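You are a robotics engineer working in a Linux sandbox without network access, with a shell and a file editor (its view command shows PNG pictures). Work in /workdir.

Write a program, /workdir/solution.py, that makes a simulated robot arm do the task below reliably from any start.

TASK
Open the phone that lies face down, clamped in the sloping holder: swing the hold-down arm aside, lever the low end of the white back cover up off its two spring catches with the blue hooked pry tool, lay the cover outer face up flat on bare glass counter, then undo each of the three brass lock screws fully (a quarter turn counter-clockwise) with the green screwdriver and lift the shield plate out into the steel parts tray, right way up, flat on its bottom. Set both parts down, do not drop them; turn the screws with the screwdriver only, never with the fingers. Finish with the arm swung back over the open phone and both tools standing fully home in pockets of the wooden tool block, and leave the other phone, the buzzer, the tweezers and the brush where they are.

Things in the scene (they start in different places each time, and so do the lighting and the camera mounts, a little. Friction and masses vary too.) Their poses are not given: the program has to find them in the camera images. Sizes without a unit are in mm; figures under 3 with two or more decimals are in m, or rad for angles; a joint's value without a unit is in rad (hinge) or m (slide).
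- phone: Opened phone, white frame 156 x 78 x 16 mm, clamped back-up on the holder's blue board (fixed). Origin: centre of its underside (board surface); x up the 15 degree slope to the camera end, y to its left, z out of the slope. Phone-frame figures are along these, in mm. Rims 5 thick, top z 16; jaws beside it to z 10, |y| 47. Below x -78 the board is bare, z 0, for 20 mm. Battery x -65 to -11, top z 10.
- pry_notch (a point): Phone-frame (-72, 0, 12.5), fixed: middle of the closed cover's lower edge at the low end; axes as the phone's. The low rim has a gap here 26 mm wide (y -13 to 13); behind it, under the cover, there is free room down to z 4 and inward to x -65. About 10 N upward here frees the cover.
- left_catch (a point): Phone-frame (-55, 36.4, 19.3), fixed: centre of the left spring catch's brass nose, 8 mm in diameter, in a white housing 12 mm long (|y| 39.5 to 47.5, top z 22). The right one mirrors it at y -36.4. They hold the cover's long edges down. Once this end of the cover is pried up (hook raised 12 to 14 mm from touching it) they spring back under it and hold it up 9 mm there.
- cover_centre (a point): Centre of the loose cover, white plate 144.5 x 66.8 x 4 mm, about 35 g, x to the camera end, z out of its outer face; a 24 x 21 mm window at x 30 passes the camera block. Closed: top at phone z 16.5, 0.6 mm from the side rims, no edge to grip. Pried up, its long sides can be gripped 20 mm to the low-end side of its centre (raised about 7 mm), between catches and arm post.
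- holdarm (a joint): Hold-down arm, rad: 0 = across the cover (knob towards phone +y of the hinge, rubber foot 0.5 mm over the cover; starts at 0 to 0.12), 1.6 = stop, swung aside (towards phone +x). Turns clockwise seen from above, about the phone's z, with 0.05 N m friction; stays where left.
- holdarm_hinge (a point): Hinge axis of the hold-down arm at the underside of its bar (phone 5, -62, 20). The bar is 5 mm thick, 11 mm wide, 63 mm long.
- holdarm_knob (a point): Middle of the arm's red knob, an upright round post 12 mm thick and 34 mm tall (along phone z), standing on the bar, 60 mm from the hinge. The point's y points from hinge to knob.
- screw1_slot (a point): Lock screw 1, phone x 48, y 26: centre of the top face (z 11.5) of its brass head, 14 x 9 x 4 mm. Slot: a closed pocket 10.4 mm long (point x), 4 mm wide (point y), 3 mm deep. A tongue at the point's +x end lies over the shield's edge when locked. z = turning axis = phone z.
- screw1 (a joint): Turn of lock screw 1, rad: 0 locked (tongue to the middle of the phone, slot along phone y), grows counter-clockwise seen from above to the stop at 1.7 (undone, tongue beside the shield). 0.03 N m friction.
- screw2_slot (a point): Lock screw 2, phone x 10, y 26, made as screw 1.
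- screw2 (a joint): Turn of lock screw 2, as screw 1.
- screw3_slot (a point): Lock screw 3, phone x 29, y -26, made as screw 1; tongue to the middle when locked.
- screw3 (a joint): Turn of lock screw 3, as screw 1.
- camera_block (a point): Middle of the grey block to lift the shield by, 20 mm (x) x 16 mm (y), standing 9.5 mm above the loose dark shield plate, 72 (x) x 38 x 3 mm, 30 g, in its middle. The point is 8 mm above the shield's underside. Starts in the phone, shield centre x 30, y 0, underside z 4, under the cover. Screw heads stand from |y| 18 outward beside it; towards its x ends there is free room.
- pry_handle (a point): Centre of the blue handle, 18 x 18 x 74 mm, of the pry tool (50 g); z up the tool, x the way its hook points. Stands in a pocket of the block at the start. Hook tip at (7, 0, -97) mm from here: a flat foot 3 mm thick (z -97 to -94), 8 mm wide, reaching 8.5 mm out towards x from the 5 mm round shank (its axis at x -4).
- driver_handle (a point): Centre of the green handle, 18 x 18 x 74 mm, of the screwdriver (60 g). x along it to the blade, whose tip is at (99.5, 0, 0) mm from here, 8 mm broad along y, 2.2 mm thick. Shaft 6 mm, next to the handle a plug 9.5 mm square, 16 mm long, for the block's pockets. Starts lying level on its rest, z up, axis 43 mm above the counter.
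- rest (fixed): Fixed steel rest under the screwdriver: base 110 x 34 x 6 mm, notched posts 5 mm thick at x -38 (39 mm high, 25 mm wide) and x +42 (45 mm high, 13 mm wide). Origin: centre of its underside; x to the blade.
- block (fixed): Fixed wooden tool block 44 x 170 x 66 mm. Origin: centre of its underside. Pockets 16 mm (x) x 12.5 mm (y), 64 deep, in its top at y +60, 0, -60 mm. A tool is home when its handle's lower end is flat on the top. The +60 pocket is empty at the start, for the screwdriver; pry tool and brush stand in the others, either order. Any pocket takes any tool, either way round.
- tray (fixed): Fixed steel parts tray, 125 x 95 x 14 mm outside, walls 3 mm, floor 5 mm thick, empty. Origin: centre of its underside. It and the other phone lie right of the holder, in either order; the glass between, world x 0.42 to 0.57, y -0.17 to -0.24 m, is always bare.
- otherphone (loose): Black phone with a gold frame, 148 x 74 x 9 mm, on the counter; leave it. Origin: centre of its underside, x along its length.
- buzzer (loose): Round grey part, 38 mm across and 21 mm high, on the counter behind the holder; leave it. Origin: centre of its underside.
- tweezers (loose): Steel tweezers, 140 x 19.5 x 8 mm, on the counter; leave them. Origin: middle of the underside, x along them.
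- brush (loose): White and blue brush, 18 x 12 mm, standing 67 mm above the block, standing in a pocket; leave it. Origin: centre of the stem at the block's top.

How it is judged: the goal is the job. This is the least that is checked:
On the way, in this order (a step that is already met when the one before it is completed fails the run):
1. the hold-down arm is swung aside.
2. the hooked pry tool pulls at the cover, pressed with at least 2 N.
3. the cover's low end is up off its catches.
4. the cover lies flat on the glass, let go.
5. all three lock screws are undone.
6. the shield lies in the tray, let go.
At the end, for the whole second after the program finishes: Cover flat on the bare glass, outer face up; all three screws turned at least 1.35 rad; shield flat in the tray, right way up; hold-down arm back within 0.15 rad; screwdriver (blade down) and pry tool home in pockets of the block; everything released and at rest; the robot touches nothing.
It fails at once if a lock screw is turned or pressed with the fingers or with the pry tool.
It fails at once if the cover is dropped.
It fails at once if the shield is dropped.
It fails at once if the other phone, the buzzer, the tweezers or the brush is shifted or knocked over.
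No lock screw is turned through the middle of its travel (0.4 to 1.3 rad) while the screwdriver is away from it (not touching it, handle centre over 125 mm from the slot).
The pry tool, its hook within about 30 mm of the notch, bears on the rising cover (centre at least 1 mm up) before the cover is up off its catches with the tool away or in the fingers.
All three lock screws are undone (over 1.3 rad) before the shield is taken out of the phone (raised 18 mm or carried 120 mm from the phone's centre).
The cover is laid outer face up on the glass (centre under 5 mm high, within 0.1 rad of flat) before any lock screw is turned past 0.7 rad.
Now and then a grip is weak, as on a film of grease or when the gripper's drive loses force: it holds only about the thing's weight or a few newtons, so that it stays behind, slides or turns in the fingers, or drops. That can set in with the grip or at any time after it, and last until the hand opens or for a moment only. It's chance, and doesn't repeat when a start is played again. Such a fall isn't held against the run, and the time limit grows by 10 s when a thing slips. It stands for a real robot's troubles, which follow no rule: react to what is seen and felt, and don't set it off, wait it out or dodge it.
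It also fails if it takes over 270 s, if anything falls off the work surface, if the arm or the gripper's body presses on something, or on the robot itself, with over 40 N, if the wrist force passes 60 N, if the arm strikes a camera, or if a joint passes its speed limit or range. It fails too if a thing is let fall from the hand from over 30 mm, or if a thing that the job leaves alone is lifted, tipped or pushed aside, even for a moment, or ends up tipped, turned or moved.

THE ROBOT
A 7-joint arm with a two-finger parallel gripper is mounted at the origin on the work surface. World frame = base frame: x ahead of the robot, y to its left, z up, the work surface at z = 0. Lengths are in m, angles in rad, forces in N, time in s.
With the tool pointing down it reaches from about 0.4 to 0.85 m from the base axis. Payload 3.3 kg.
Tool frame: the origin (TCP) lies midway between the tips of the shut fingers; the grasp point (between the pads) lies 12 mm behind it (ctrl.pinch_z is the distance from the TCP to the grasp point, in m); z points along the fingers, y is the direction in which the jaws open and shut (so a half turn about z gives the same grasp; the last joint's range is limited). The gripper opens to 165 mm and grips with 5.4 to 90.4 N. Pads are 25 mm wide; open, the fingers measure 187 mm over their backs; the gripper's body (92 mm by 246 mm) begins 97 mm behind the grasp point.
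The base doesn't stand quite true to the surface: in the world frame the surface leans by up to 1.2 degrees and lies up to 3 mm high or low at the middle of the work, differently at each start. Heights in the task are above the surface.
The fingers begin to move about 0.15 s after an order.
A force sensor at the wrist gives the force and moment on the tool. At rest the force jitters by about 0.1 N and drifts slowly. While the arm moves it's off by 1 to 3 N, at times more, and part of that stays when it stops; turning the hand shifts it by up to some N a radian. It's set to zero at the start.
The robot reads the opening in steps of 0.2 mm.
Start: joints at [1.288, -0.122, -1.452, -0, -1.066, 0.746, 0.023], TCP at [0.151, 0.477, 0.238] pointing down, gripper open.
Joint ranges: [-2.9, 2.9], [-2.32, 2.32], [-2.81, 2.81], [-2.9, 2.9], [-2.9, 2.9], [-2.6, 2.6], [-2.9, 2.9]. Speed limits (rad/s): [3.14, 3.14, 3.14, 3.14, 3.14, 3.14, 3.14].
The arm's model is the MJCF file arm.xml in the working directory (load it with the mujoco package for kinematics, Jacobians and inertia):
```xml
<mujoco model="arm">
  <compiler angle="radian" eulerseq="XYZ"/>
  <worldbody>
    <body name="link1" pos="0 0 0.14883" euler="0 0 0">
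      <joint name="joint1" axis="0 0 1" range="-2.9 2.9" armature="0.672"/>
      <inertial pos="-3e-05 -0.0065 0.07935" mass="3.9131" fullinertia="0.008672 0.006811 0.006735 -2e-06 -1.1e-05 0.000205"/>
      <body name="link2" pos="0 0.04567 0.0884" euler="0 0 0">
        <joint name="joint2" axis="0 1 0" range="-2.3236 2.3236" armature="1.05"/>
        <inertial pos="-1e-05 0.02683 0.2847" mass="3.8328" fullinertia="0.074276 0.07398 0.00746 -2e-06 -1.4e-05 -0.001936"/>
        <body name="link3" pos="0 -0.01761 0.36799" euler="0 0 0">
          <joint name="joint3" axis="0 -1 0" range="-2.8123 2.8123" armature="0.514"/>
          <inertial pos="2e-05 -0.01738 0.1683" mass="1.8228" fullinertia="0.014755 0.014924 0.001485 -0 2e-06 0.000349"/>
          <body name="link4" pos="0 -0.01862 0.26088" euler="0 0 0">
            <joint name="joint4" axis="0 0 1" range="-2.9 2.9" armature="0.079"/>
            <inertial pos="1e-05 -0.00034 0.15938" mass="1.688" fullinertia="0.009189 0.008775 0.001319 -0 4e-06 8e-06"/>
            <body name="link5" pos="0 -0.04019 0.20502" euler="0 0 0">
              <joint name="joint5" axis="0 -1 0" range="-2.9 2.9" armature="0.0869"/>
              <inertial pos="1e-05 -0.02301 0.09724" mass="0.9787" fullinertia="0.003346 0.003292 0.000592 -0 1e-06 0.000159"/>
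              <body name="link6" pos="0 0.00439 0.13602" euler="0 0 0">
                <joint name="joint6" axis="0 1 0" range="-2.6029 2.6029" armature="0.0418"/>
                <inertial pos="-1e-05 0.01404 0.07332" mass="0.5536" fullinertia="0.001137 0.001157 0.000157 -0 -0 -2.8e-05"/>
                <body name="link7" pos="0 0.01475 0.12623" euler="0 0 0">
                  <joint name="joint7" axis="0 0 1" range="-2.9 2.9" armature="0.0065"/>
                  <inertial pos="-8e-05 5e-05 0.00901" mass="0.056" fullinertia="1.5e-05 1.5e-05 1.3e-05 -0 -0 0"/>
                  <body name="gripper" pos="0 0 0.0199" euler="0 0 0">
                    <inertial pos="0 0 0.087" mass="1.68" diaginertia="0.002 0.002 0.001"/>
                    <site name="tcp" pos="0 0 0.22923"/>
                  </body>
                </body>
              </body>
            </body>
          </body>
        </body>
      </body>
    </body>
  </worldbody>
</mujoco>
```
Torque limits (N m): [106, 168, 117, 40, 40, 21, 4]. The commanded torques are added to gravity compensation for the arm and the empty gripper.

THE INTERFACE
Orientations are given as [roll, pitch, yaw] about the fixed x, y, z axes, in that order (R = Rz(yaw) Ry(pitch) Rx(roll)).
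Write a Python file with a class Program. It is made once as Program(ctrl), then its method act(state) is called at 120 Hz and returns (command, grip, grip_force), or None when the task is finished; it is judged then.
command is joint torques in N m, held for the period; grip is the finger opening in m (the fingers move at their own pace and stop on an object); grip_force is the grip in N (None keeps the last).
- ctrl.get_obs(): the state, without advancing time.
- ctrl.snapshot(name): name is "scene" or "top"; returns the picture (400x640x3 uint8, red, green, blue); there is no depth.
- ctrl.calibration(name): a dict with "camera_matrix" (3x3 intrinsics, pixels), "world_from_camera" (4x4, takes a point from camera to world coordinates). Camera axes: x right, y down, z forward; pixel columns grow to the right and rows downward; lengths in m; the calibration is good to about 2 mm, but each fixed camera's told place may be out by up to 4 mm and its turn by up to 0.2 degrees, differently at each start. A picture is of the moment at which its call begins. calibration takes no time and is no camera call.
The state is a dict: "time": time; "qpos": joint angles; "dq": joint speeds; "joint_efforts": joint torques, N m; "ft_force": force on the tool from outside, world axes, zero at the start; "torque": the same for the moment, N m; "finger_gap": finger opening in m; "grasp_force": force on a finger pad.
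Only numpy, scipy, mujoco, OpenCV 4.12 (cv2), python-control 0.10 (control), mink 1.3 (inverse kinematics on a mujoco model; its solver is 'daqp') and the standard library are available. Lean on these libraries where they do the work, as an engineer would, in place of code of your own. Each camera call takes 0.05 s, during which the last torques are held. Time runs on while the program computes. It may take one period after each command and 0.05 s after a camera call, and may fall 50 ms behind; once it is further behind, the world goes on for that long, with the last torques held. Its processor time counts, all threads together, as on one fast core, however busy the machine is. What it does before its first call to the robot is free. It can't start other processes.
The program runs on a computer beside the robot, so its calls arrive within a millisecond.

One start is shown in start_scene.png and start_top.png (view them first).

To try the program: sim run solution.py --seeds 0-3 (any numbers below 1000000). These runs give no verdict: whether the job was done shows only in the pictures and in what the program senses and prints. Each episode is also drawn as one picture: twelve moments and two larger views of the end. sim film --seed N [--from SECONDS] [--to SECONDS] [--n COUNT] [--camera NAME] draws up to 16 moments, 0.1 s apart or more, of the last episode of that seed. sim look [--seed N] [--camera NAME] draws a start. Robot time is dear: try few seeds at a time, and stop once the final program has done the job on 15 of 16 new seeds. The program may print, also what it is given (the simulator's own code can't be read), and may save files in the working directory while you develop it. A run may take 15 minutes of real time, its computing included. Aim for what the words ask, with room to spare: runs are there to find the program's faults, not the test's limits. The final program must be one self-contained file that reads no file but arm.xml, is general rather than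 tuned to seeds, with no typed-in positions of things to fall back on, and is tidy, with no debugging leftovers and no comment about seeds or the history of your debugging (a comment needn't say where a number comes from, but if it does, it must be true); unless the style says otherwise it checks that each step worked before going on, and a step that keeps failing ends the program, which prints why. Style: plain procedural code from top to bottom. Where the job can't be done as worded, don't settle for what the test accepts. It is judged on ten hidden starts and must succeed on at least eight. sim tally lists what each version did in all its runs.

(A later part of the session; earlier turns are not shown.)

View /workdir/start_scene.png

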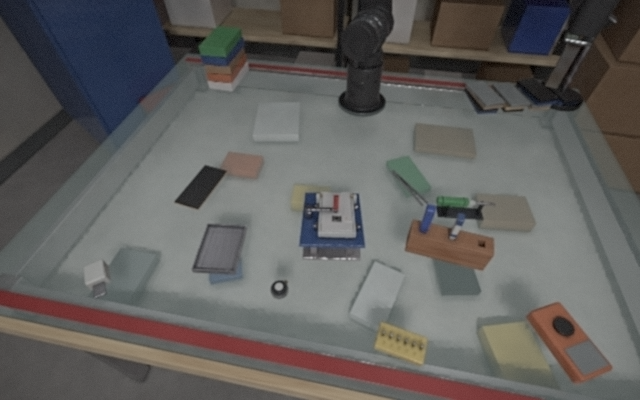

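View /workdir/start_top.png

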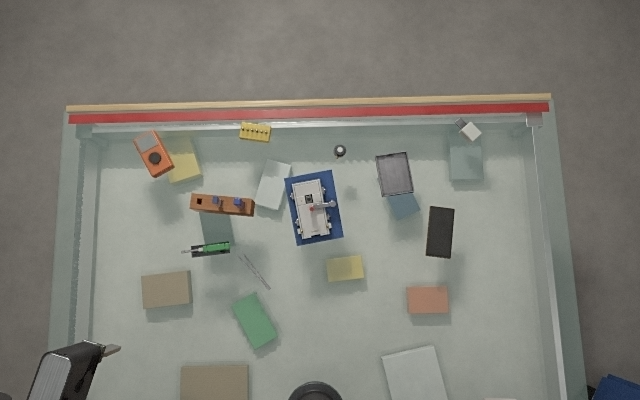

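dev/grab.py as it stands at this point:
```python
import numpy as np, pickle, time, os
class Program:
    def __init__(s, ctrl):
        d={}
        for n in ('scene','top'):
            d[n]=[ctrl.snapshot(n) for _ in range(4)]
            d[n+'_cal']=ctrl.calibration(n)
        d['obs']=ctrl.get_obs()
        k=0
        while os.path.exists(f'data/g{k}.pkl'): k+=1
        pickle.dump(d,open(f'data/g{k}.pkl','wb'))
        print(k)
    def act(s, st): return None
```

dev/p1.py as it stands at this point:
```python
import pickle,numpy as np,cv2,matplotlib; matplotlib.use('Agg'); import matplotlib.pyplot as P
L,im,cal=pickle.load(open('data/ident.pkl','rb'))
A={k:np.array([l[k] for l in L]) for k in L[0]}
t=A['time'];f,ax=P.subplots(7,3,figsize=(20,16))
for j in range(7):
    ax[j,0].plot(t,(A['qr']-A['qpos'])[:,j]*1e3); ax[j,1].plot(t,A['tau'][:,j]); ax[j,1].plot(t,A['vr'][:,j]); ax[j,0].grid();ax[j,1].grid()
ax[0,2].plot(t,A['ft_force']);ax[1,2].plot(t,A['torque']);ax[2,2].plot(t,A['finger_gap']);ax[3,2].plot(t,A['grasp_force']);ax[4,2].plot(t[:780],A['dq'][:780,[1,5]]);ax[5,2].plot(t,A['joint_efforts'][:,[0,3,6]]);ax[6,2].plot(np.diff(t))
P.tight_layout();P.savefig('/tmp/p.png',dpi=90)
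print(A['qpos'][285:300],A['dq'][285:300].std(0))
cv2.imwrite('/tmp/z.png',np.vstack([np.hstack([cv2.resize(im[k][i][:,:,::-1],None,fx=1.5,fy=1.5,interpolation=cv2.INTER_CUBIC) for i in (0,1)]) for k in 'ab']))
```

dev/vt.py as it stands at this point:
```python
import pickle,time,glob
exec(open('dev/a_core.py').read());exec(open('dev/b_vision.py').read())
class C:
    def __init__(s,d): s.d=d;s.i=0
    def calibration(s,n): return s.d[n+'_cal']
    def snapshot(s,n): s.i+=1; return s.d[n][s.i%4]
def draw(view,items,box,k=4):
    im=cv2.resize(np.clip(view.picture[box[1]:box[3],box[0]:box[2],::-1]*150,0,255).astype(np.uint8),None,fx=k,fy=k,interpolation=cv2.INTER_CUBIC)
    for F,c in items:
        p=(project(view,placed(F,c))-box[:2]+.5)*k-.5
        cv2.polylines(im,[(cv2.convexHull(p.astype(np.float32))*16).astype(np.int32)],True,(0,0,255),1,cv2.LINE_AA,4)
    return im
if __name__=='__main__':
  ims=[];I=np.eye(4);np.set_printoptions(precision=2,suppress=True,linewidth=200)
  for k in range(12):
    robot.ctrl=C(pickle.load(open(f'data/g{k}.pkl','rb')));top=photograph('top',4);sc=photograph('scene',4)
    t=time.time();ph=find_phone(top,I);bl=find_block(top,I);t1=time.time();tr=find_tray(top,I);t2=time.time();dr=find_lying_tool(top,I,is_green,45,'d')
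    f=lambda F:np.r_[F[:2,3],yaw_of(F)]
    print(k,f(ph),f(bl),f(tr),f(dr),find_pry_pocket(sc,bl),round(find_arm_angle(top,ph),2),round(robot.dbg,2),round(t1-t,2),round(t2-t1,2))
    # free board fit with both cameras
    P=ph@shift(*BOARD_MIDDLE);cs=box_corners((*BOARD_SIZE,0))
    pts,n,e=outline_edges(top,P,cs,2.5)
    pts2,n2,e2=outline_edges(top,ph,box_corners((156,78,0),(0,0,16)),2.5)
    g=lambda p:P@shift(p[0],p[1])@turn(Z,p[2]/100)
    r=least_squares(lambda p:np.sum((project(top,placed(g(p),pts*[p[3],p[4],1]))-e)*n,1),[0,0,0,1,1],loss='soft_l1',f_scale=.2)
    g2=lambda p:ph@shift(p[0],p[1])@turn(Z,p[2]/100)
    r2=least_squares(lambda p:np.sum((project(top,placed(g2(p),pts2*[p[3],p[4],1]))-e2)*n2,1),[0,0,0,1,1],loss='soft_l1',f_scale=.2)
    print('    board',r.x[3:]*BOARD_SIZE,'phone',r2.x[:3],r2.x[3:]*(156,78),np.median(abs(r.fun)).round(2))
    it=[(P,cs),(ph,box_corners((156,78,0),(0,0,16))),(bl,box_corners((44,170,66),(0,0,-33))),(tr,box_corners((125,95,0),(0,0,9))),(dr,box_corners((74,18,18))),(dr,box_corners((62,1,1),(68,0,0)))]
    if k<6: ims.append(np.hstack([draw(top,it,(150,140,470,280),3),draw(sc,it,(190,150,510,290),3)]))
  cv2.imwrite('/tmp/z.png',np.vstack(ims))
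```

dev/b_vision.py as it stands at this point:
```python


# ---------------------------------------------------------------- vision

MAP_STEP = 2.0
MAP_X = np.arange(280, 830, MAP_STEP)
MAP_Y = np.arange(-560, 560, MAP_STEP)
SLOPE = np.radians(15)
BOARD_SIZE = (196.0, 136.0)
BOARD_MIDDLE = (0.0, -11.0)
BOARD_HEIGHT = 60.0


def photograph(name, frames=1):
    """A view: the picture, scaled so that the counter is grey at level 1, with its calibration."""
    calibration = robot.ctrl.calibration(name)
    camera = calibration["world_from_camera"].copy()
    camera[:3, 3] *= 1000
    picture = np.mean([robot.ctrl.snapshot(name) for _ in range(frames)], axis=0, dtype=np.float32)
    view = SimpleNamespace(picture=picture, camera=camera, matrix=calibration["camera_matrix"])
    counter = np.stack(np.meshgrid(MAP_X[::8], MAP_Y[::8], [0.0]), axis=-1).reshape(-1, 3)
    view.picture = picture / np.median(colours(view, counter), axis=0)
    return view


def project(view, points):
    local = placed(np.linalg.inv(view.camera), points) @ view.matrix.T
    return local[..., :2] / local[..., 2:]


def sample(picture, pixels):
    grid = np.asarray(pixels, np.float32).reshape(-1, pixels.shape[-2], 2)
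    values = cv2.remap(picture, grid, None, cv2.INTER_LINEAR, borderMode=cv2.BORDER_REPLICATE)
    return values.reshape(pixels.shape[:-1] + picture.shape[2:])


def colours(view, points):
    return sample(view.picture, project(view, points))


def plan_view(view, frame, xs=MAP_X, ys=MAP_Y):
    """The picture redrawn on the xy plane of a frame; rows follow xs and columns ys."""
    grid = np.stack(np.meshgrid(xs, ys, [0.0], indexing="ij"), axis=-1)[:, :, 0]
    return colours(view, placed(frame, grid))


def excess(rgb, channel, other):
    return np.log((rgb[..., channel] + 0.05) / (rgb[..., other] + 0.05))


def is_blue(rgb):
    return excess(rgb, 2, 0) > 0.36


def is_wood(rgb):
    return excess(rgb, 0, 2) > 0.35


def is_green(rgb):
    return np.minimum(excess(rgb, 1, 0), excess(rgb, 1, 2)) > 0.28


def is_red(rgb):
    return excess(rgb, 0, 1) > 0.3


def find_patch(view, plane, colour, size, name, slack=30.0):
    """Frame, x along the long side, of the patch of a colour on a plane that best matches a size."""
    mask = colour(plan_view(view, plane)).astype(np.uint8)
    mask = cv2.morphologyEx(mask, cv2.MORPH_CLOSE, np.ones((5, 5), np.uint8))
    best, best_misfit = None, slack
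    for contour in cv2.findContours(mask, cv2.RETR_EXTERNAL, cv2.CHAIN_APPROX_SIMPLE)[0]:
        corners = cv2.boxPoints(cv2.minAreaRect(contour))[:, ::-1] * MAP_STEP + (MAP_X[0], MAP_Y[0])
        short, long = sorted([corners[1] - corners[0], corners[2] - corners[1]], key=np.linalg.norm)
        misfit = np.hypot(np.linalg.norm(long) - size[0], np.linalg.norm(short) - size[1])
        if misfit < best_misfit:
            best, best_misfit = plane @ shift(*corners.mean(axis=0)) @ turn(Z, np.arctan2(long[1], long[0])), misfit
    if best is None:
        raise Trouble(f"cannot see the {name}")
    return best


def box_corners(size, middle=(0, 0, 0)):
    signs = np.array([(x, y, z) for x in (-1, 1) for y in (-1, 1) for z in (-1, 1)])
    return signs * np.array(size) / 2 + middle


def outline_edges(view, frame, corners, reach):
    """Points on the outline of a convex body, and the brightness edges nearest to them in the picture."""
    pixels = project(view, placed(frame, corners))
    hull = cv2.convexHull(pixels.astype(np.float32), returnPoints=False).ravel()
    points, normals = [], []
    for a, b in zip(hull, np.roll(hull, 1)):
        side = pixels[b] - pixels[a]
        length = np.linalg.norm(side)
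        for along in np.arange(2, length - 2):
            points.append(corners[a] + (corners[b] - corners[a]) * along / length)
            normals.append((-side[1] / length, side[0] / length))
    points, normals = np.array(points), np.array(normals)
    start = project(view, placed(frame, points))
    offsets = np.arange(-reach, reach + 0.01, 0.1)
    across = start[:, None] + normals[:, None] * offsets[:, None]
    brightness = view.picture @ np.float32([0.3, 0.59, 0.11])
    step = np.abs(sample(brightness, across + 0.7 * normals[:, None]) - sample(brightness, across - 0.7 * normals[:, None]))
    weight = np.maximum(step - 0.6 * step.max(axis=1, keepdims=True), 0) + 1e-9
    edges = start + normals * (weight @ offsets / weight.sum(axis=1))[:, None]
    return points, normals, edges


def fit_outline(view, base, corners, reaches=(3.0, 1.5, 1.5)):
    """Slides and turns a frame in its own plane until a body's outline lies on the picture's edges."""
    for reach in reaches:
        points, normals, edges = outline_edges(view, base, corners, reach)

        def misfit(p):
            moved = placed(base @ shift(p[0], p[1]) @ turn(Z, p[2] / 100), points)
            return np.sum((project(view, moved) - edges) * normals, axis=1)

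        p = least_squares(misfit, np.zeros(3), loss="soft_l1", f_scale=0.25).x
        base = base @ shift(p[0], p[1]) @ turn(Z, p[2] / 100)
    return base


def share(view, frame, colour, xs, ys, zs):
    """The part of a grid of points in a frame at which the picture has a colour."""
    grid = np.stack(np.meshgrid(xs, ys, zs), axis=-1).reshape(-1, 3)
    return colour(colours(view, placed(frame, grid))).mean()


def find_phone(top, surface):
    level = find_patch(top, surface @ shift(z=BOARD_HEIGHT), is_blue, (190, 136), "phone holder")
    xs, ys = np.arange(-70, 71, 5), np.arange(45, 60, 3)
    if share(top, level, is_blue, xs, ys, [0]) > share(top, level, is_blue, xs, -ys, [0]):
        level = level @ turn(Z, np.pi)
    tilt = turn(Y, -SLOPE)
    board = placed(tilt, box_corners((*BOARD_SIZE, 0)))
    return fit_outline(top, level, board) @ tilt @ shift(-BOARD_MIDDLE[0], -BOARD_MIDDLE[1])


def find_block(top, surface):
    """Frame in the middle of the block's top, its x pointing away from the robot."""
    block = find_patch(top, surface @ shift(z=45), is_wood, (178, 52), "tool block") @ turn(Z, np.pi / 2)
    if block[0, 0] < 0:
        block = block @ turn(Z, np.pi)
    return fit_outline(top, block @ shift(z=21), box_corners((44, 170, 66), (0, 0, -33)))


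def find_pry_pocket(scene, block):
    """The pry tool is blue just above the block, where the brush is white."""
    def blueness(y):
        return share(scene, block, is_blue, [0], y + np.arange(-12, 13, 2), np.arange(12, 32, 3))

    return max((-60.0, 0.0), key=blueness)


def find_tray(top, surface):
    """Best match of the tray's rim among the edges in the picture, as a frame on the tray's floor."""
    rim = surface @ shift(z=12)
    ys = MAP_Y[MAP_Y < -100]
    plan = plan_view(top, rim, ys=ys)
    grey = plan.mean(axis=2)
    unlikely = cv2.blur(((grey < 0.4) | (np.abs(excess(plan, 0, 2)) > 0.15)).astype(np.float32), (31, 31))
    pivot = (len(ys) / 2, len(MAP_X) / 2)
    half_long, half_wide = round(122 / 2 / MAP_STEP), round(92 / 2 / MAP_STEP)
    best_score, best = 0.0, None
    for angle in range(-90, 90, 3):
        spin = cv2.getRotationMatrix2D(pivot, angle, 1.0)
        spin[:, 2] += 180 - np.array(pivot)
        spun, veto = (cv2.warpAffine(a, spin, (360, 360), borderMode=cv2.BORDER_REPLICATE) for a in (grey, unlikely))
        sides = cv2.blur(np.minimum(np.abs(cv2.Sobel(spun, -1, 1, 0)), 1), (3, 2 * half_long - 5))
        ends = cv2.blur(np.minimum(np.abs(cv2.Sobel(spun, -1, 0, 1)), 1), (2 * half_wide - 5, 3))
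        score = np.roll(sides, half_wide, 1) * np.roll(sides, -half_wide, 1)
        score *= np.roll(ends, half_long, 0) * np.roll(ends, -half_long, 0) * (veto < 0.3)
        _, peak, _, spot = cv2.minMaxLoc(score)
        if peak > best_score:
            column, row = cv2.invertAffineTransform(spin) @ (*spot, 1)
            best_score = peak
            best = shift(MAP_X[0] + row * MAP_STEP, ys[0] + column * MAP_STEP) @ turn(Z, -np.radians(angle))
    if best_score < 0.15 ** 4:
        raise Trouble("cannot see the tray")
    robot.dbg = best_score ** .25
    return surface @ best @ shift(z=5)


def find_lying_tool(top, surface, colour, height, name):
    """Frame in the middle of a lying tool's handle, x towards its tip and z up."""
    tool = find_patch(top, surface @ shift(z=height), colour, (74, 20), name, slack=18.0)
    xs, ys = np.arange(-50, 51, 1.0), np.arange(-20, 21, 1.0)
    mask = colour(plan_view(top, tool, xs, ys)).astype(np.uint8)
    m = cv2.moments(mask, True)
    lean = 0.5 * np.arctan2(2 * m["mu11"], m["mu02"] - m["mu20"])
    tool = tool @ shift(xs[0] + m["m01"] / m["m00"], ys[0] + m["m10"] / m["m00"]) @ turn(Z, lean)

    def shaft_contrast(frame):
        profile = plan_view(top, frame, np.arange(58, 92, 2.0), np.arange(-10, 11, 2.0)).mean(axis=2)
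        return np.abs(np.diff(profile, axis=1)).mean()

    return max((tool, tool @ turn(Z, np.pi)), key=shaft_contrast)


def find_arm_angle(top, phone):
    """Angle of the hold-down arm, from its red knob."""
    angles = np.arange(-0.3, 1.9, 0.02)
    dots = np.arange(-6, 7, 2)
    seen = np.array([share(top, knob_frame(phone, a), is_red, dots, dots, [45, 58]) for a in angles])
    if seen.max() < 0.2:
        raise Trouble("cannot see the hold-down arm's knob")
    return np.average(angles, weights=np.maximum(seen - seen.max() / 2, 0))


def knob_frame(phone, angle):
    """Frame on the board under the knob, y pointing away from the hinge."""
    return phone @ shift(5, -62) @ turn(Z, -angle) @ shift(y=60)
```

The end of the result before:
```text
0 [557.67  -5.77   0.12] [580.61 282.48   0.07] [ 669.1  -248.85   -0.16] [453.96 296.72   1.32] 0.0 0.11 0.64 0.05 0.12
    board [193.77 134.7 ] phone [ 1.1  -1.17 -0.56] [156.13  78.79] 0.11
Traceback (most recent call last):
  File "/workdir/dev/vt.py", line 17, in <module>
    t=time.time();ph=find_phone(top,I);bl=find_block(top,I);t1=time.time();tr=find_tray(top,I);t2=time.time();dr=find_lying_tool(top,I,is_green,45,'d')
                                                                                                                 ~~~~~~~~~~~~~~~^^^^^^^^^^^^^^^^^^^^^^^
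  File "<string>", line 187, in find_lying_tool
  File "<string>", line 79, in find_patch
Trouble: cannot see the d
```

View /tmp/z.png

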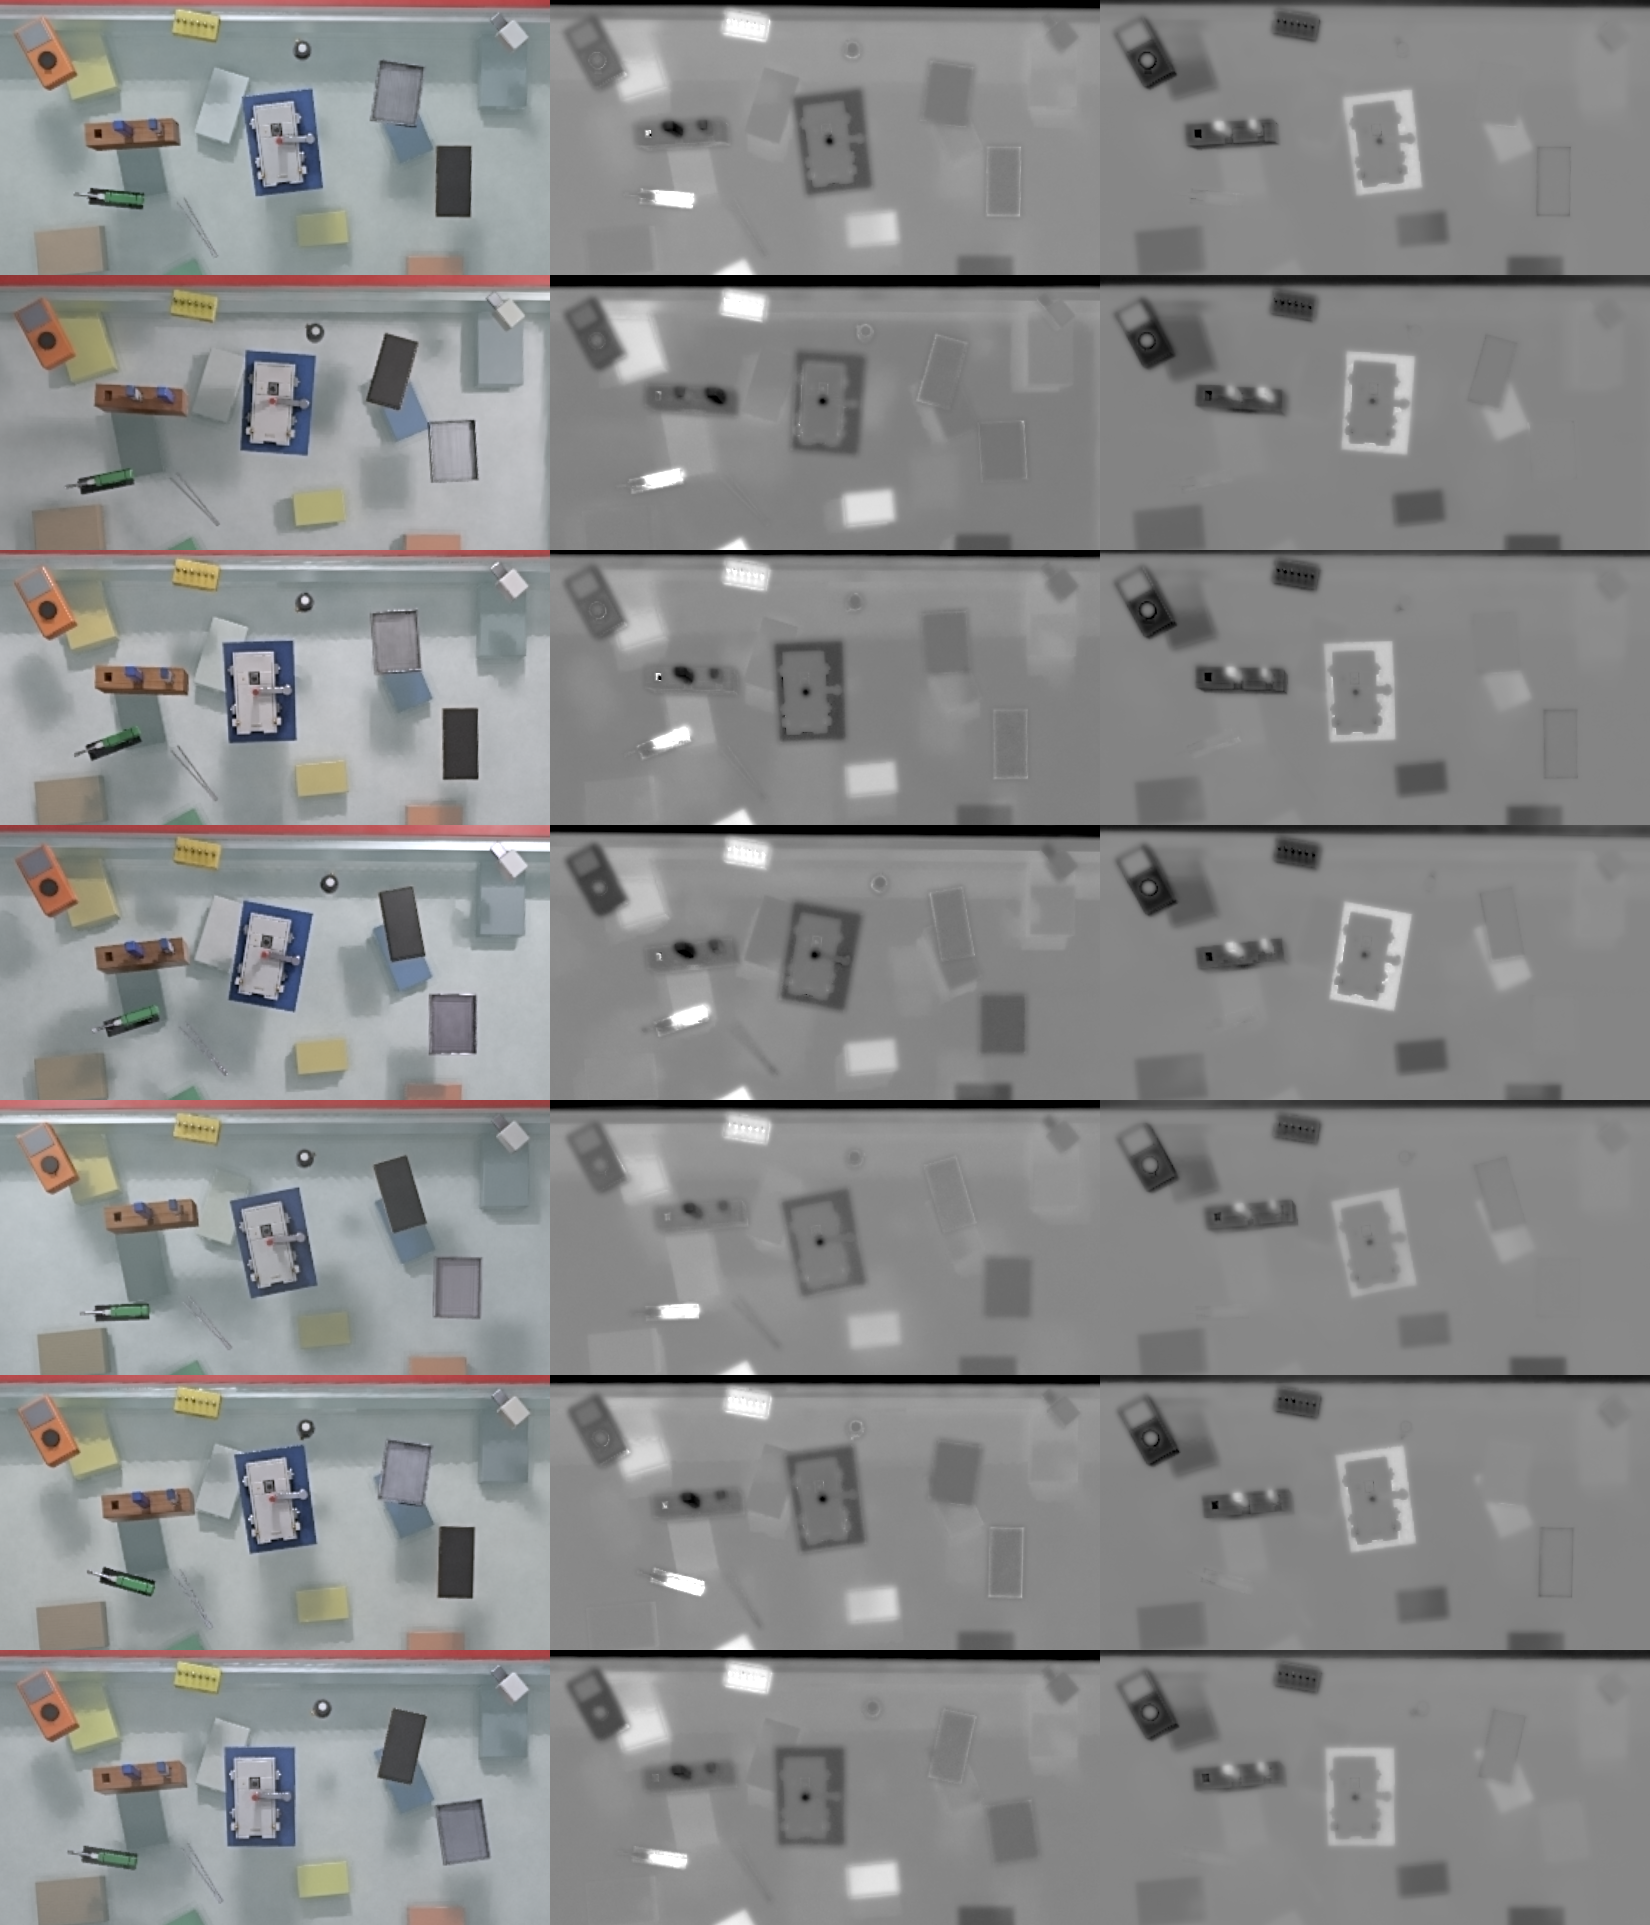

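```bash
cd /workdir; cat > dev/v2.py <<'E'
import sys;sys.path.insert(0,'dev')
from vt import *
import matplotlib; matplotlib.use('Agg'); import matplotlib.pyplot as P
f,ax=P.subplots(4,4,figsize=(20,12))
for i,k in enumerate((1,5,6,10)):
    robot.ctrl=C(pickle.load(open(f'data/g{k}.pkl','rb')));top=photograph('top',4);sc=photograph('scene',4)
    r=plan_view(top,shift(z=40))[::-1,::-1];R,G,B=r.transpose(2,0,1)
    for j,a in enumerate((B-R,R-B,G-np.maximum(R,B),R-G)):
        im=ax[i,j].imshow(a,vmin=0,vmax=.5,cmap='nipy_spectral');ax[i,j].axis('off')
P.tight_layout();P.colorbar(im);P.savefig('/tmp/p.png',dpi=95)
E
python dev/v2.py
```

View /tmp/p.png

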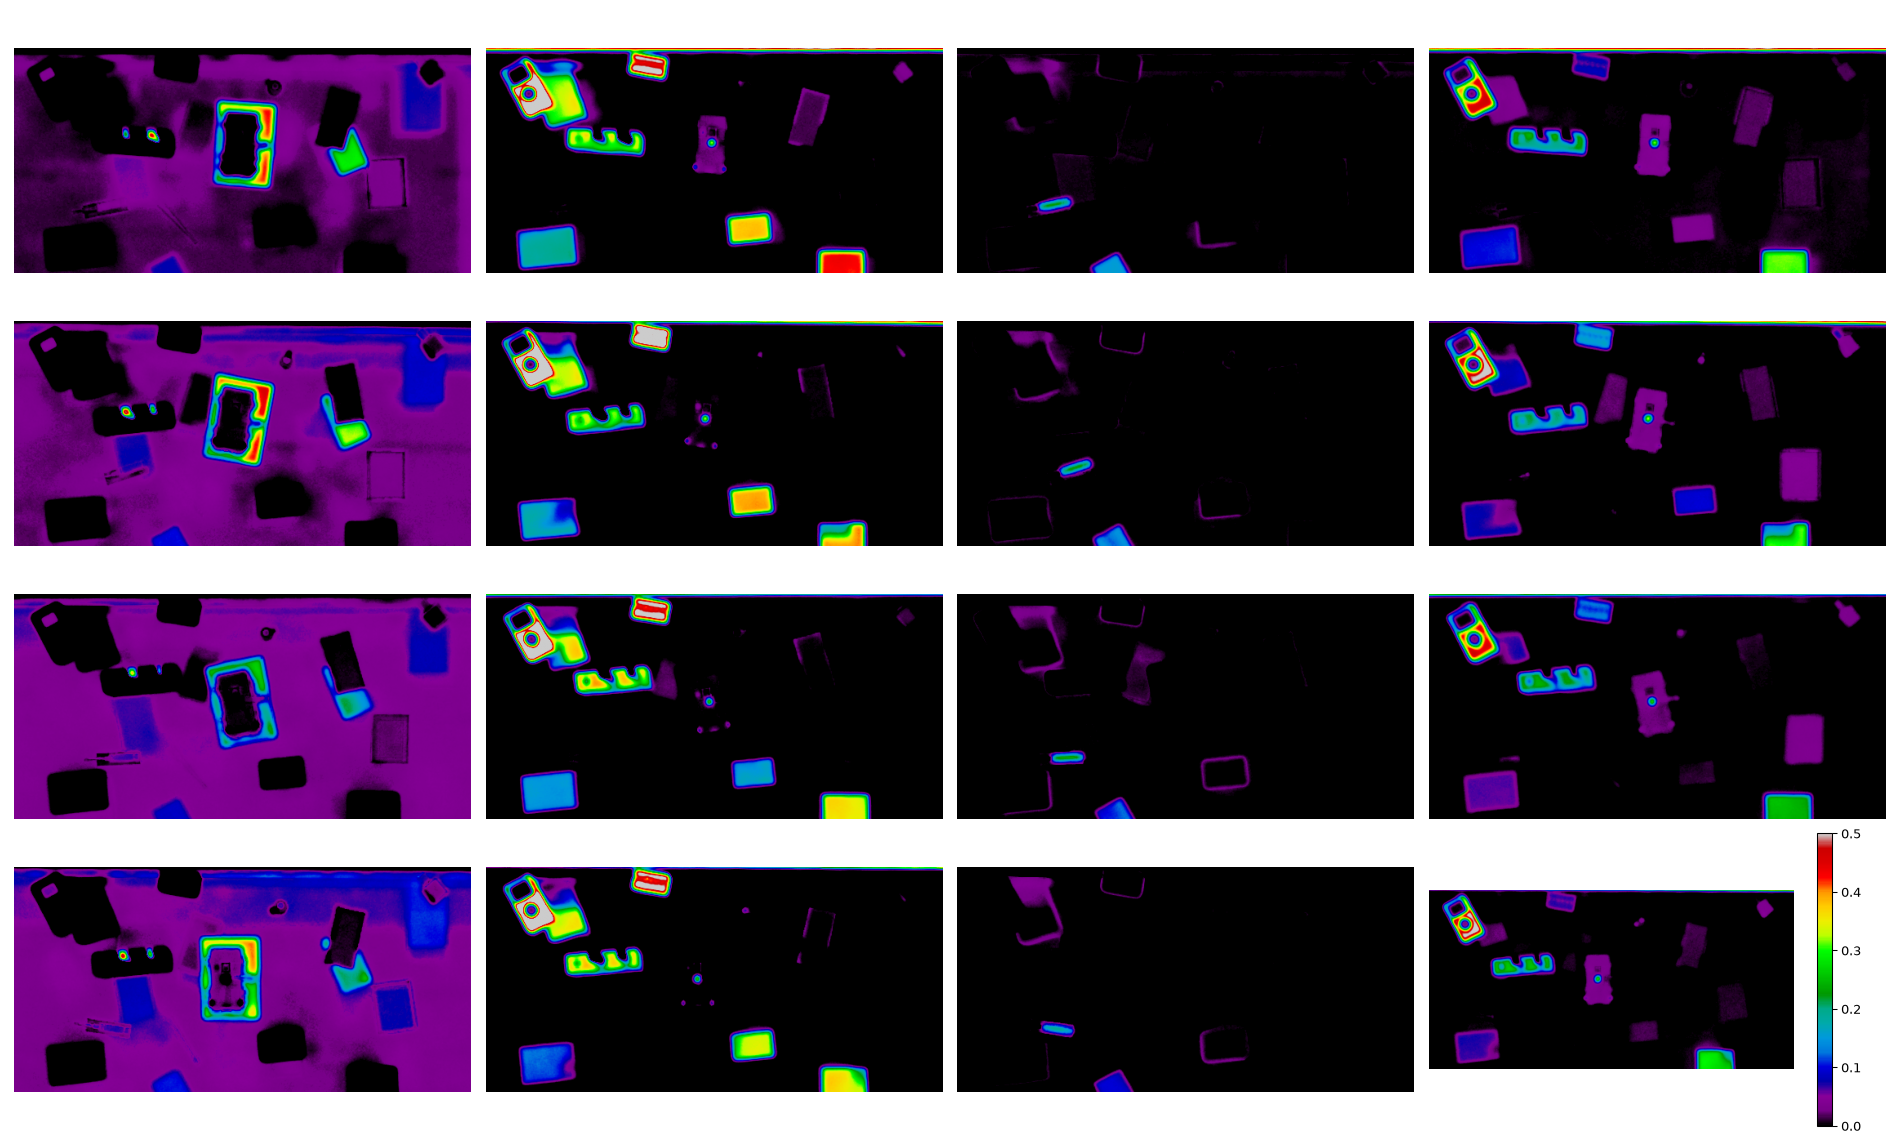

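```bash
cd /workdir; python - <<'E'
s=open('dev/b_vision.py').read()
a=s.index('def excess');b=s.index('def box_corners')
s=s[:a]+'''def blueness(rgb):
    return 0.5 * (rgb[..., 2] - rgb[..., 0]) / (rgb[..., 1] + 0.15)


def redness(rgb):
    return 0.5 * (rgb[..., 0] - rgb[..., 1]) / (rgb[..., 1] + 0.15)


def greenness(rgb):
    return rgb[..., 1] - np.maximum(rgb[..., 0], rgb[..., 2])


def find_patch(view, plane, colour, size, name, slack=25.0):
    """Frame, x along the long side, of the patch of a colour on a plane that best matches a size."""
    strength = colour(plan_view(view, plane))
    best, best_misfit = None, slack
    for level in (0.06, 0.08, 0.11, 0.15, 0.2):
        mask = cv2.morphologyEx((strength > level).astype(np.uint8), cv2.MORPH_CLOSE, np.ones((5, 5), np.uint8))
        for contour in cv2.findContours(mask, cv2.RETR_EXTERNAL, cv2.CHAIN_APPROX_SIMPLE)[0]:
            corners = cv2.boxPoints(cv2.minAreaRect(contour))[:, ::-1] * MAP_STEP + (MAP_X[0], MAP_Y[0])
            short, long = sorted([corners[1] - corners[0], corners[2] - corners[1]], key=np.linalg.norm)
            misfit = np.hypot(np.linalg.norm(long) - size[0], np.linalg.norm(short) - size[1])
            if misfit < best_misfit:
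                best = plane @ shift(*corners.mean(axis=0)) @ turn(Z, np.arctan2(long[1], long[0]))
                best_misfit = misfit
    if best is None:
        raise Trouble(f"cannot see the {name}")
    return best


'''+s[b:]
s=s.replace('def share(','def amount(').replace('share(','amount(').replace('The part of a grid of points in a frame at which the picture has a colour.','Mean strength of a colour on a grid of points in a frame.')
s=s.replace('return colour(colours(view, placed(frame, grid))).mean()','return np.maximum(colour(colours(view, placed(frame, grid))), 0).mean()')
s=s.replace('''    def blueness(y):
        return amount(scene, block, is_blue, [0], y + np.arange(-12, 13, 2), np.arange(12, 32, 3))

    return max((-60.0, 0.0), key=blueness)''','''    across, heights = np.arange(-12, 13, 2), np.arange(15, 36, 3)
    return max((-60.0, 0.0), key=lambda y: amount(scene, block, blueness, [0], y + across, heights))''')
s=s.replace('is_blue','blueness').replace('is_wood','redness').replace('is_red','redness').replace('np.abs(excess(plan, 0, 2)) > 0.15','np.abs(blueness(plan)) > 0.08')
s=s.replace('''    mask = colour(plan_view(top, tool, xs, ys)).astype(np.uint8)
    m = cv2.moments(mask, True)''','''    strength = colour(plan_view(top, tool, xs, ys))
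    m = cv2.moments(np.maximum(strength - 0.4 * strength.max(), 0))''').replace('seen.max() < 0.2','seen.max() < 0.04')
open('dev/b_vision.py','w').write(s)
E
sed -i 's/is_green/greenness/' dev/vt.py; python dev/vt.py
```

View /tmp/z.png

```text
0 [557.67  -5.77   0.12] [580.61 282.48   0.07] [ 669.1  -248.85   -0.16] [453.41 299.51   1.47] 0.0 0.12 0.64 0.04 0.08
    board [193.77 134.7 ] phone [ 1.1  -1.17 -0.56] [156.13  78.79] 0.11
1 [588.74   6.48  -0.08] [599.26 264.38  -0.06] [ 498.54 -361.      0.05] [445.98 319.07   1.76] -60.0 0.08 0.77 0.04 0.1
    board [193.56 133.8 ] phone [ 0.72 -1.3  -0.18] [155.08  77.84] 0.12
2 [560.44  39.7    0.03] [588.39 264.09  -0.03] [ 672.54 -241.73    0.05] [475.98 305.18   1.93] 0.0 0.03 0.69 0.04 0.09
    board [193.91 134.53] phone [ 1.04 -1.31  0.38] [155.53  78.52] 0.09
3 [551.71  36.18  -0.16] [601.24 260.47   0.07] [ 668.28 -259.77    0.1 ] [436.92 274.98   1.63] -60.0 0.09 0.6 0.04 0.09
    board [192.76 134.31] phone [ 0.69 -0.98 -0.14] [155.25  78.25] 0.12
4 [565.02  48.37   0.04] [597.61 260.96   0.14] [ 660.03 -256.56    0.21] [450.34 268.66   1.56] 0.0 0.04 0.62 0.03 0.09
    board [193.64 134.22] phone [ 1.39 -0.85 -0.8 ] [155.73  78.62] 0.1
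5 [582.64  21.04  -0.19] [587.67 262.92   0.11] [ 455. -358.    0.] [470.16 267.1    1.88] 0.0 0.06 0.86 0.03 0.08
    board [193.45 134.09] phone [ 0.75 -1.41 -0.49] [155.17  78.34] 0.1
6 [557.32  11.5    0.2 ] [616.31 244.64   0.1 ] [ 477. -370.    0.] [428.8  287.08   1.61] 0.0 0.14 0.63 0.03 0.08
    board [194.71 134.7 ] phone [ 1.2  -0.84 -0.12] [156.22  78.25] 0.1
7 [586.21  34.97  -0.08] [587.74 254.99   0.  ] [ 477.67 -366.73   -0.21] [447.55 262.61   1.59] -60.0 0.1 0.77 0.03 0.08
    board [193.32 134.71] phone [ 0.81 -1.04 -0.4 ] [155.23  78.63] 0.13
8 [593.76   8.67   0.15] [589.19 251.     0.09] [ 660.67 -263.71   -0.16] [430.84 276.     1.32] 0.0 0.07 0.63 0.03 0.09
    board [193.24 134.29] phone [ 1.22 -0.99 -0.48] [155.68  78.73] 0.12
9 [560.42  28.72   0.08] [584.07 246.16   0.14] [ 465. -368.    0.] [481.56 314.73   1.91] 0.0 0.1 0.69 0.03 0.08
    board [193.81 133.91] phone [ 1.07 -0.85 -0.25] [155.55  78.02] 0.1
10 [551.87  39.11  -0.  ] [594.11 267.66   0.09] [ 487.54 -377.13    0.16] [432.38 311.6    1.42] 0.0 0.07 0.74 0.03 0.1
    board [194.29 134.74] phone [ 1.36 -0.99 -0.32] [155.87  78.57] 0.09
11 [561.05  26.62  -0.14] [594.31 270.32  -0.11] [ 662.86 -249.89   -0.16] [443.04 285.67   1.65] -60.0 0.08 0.63 0.03 0.08
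    board [192.99 133.85] phone [ 0.81 -0.89 -0.37] [155.37  78.14] 0.11
```

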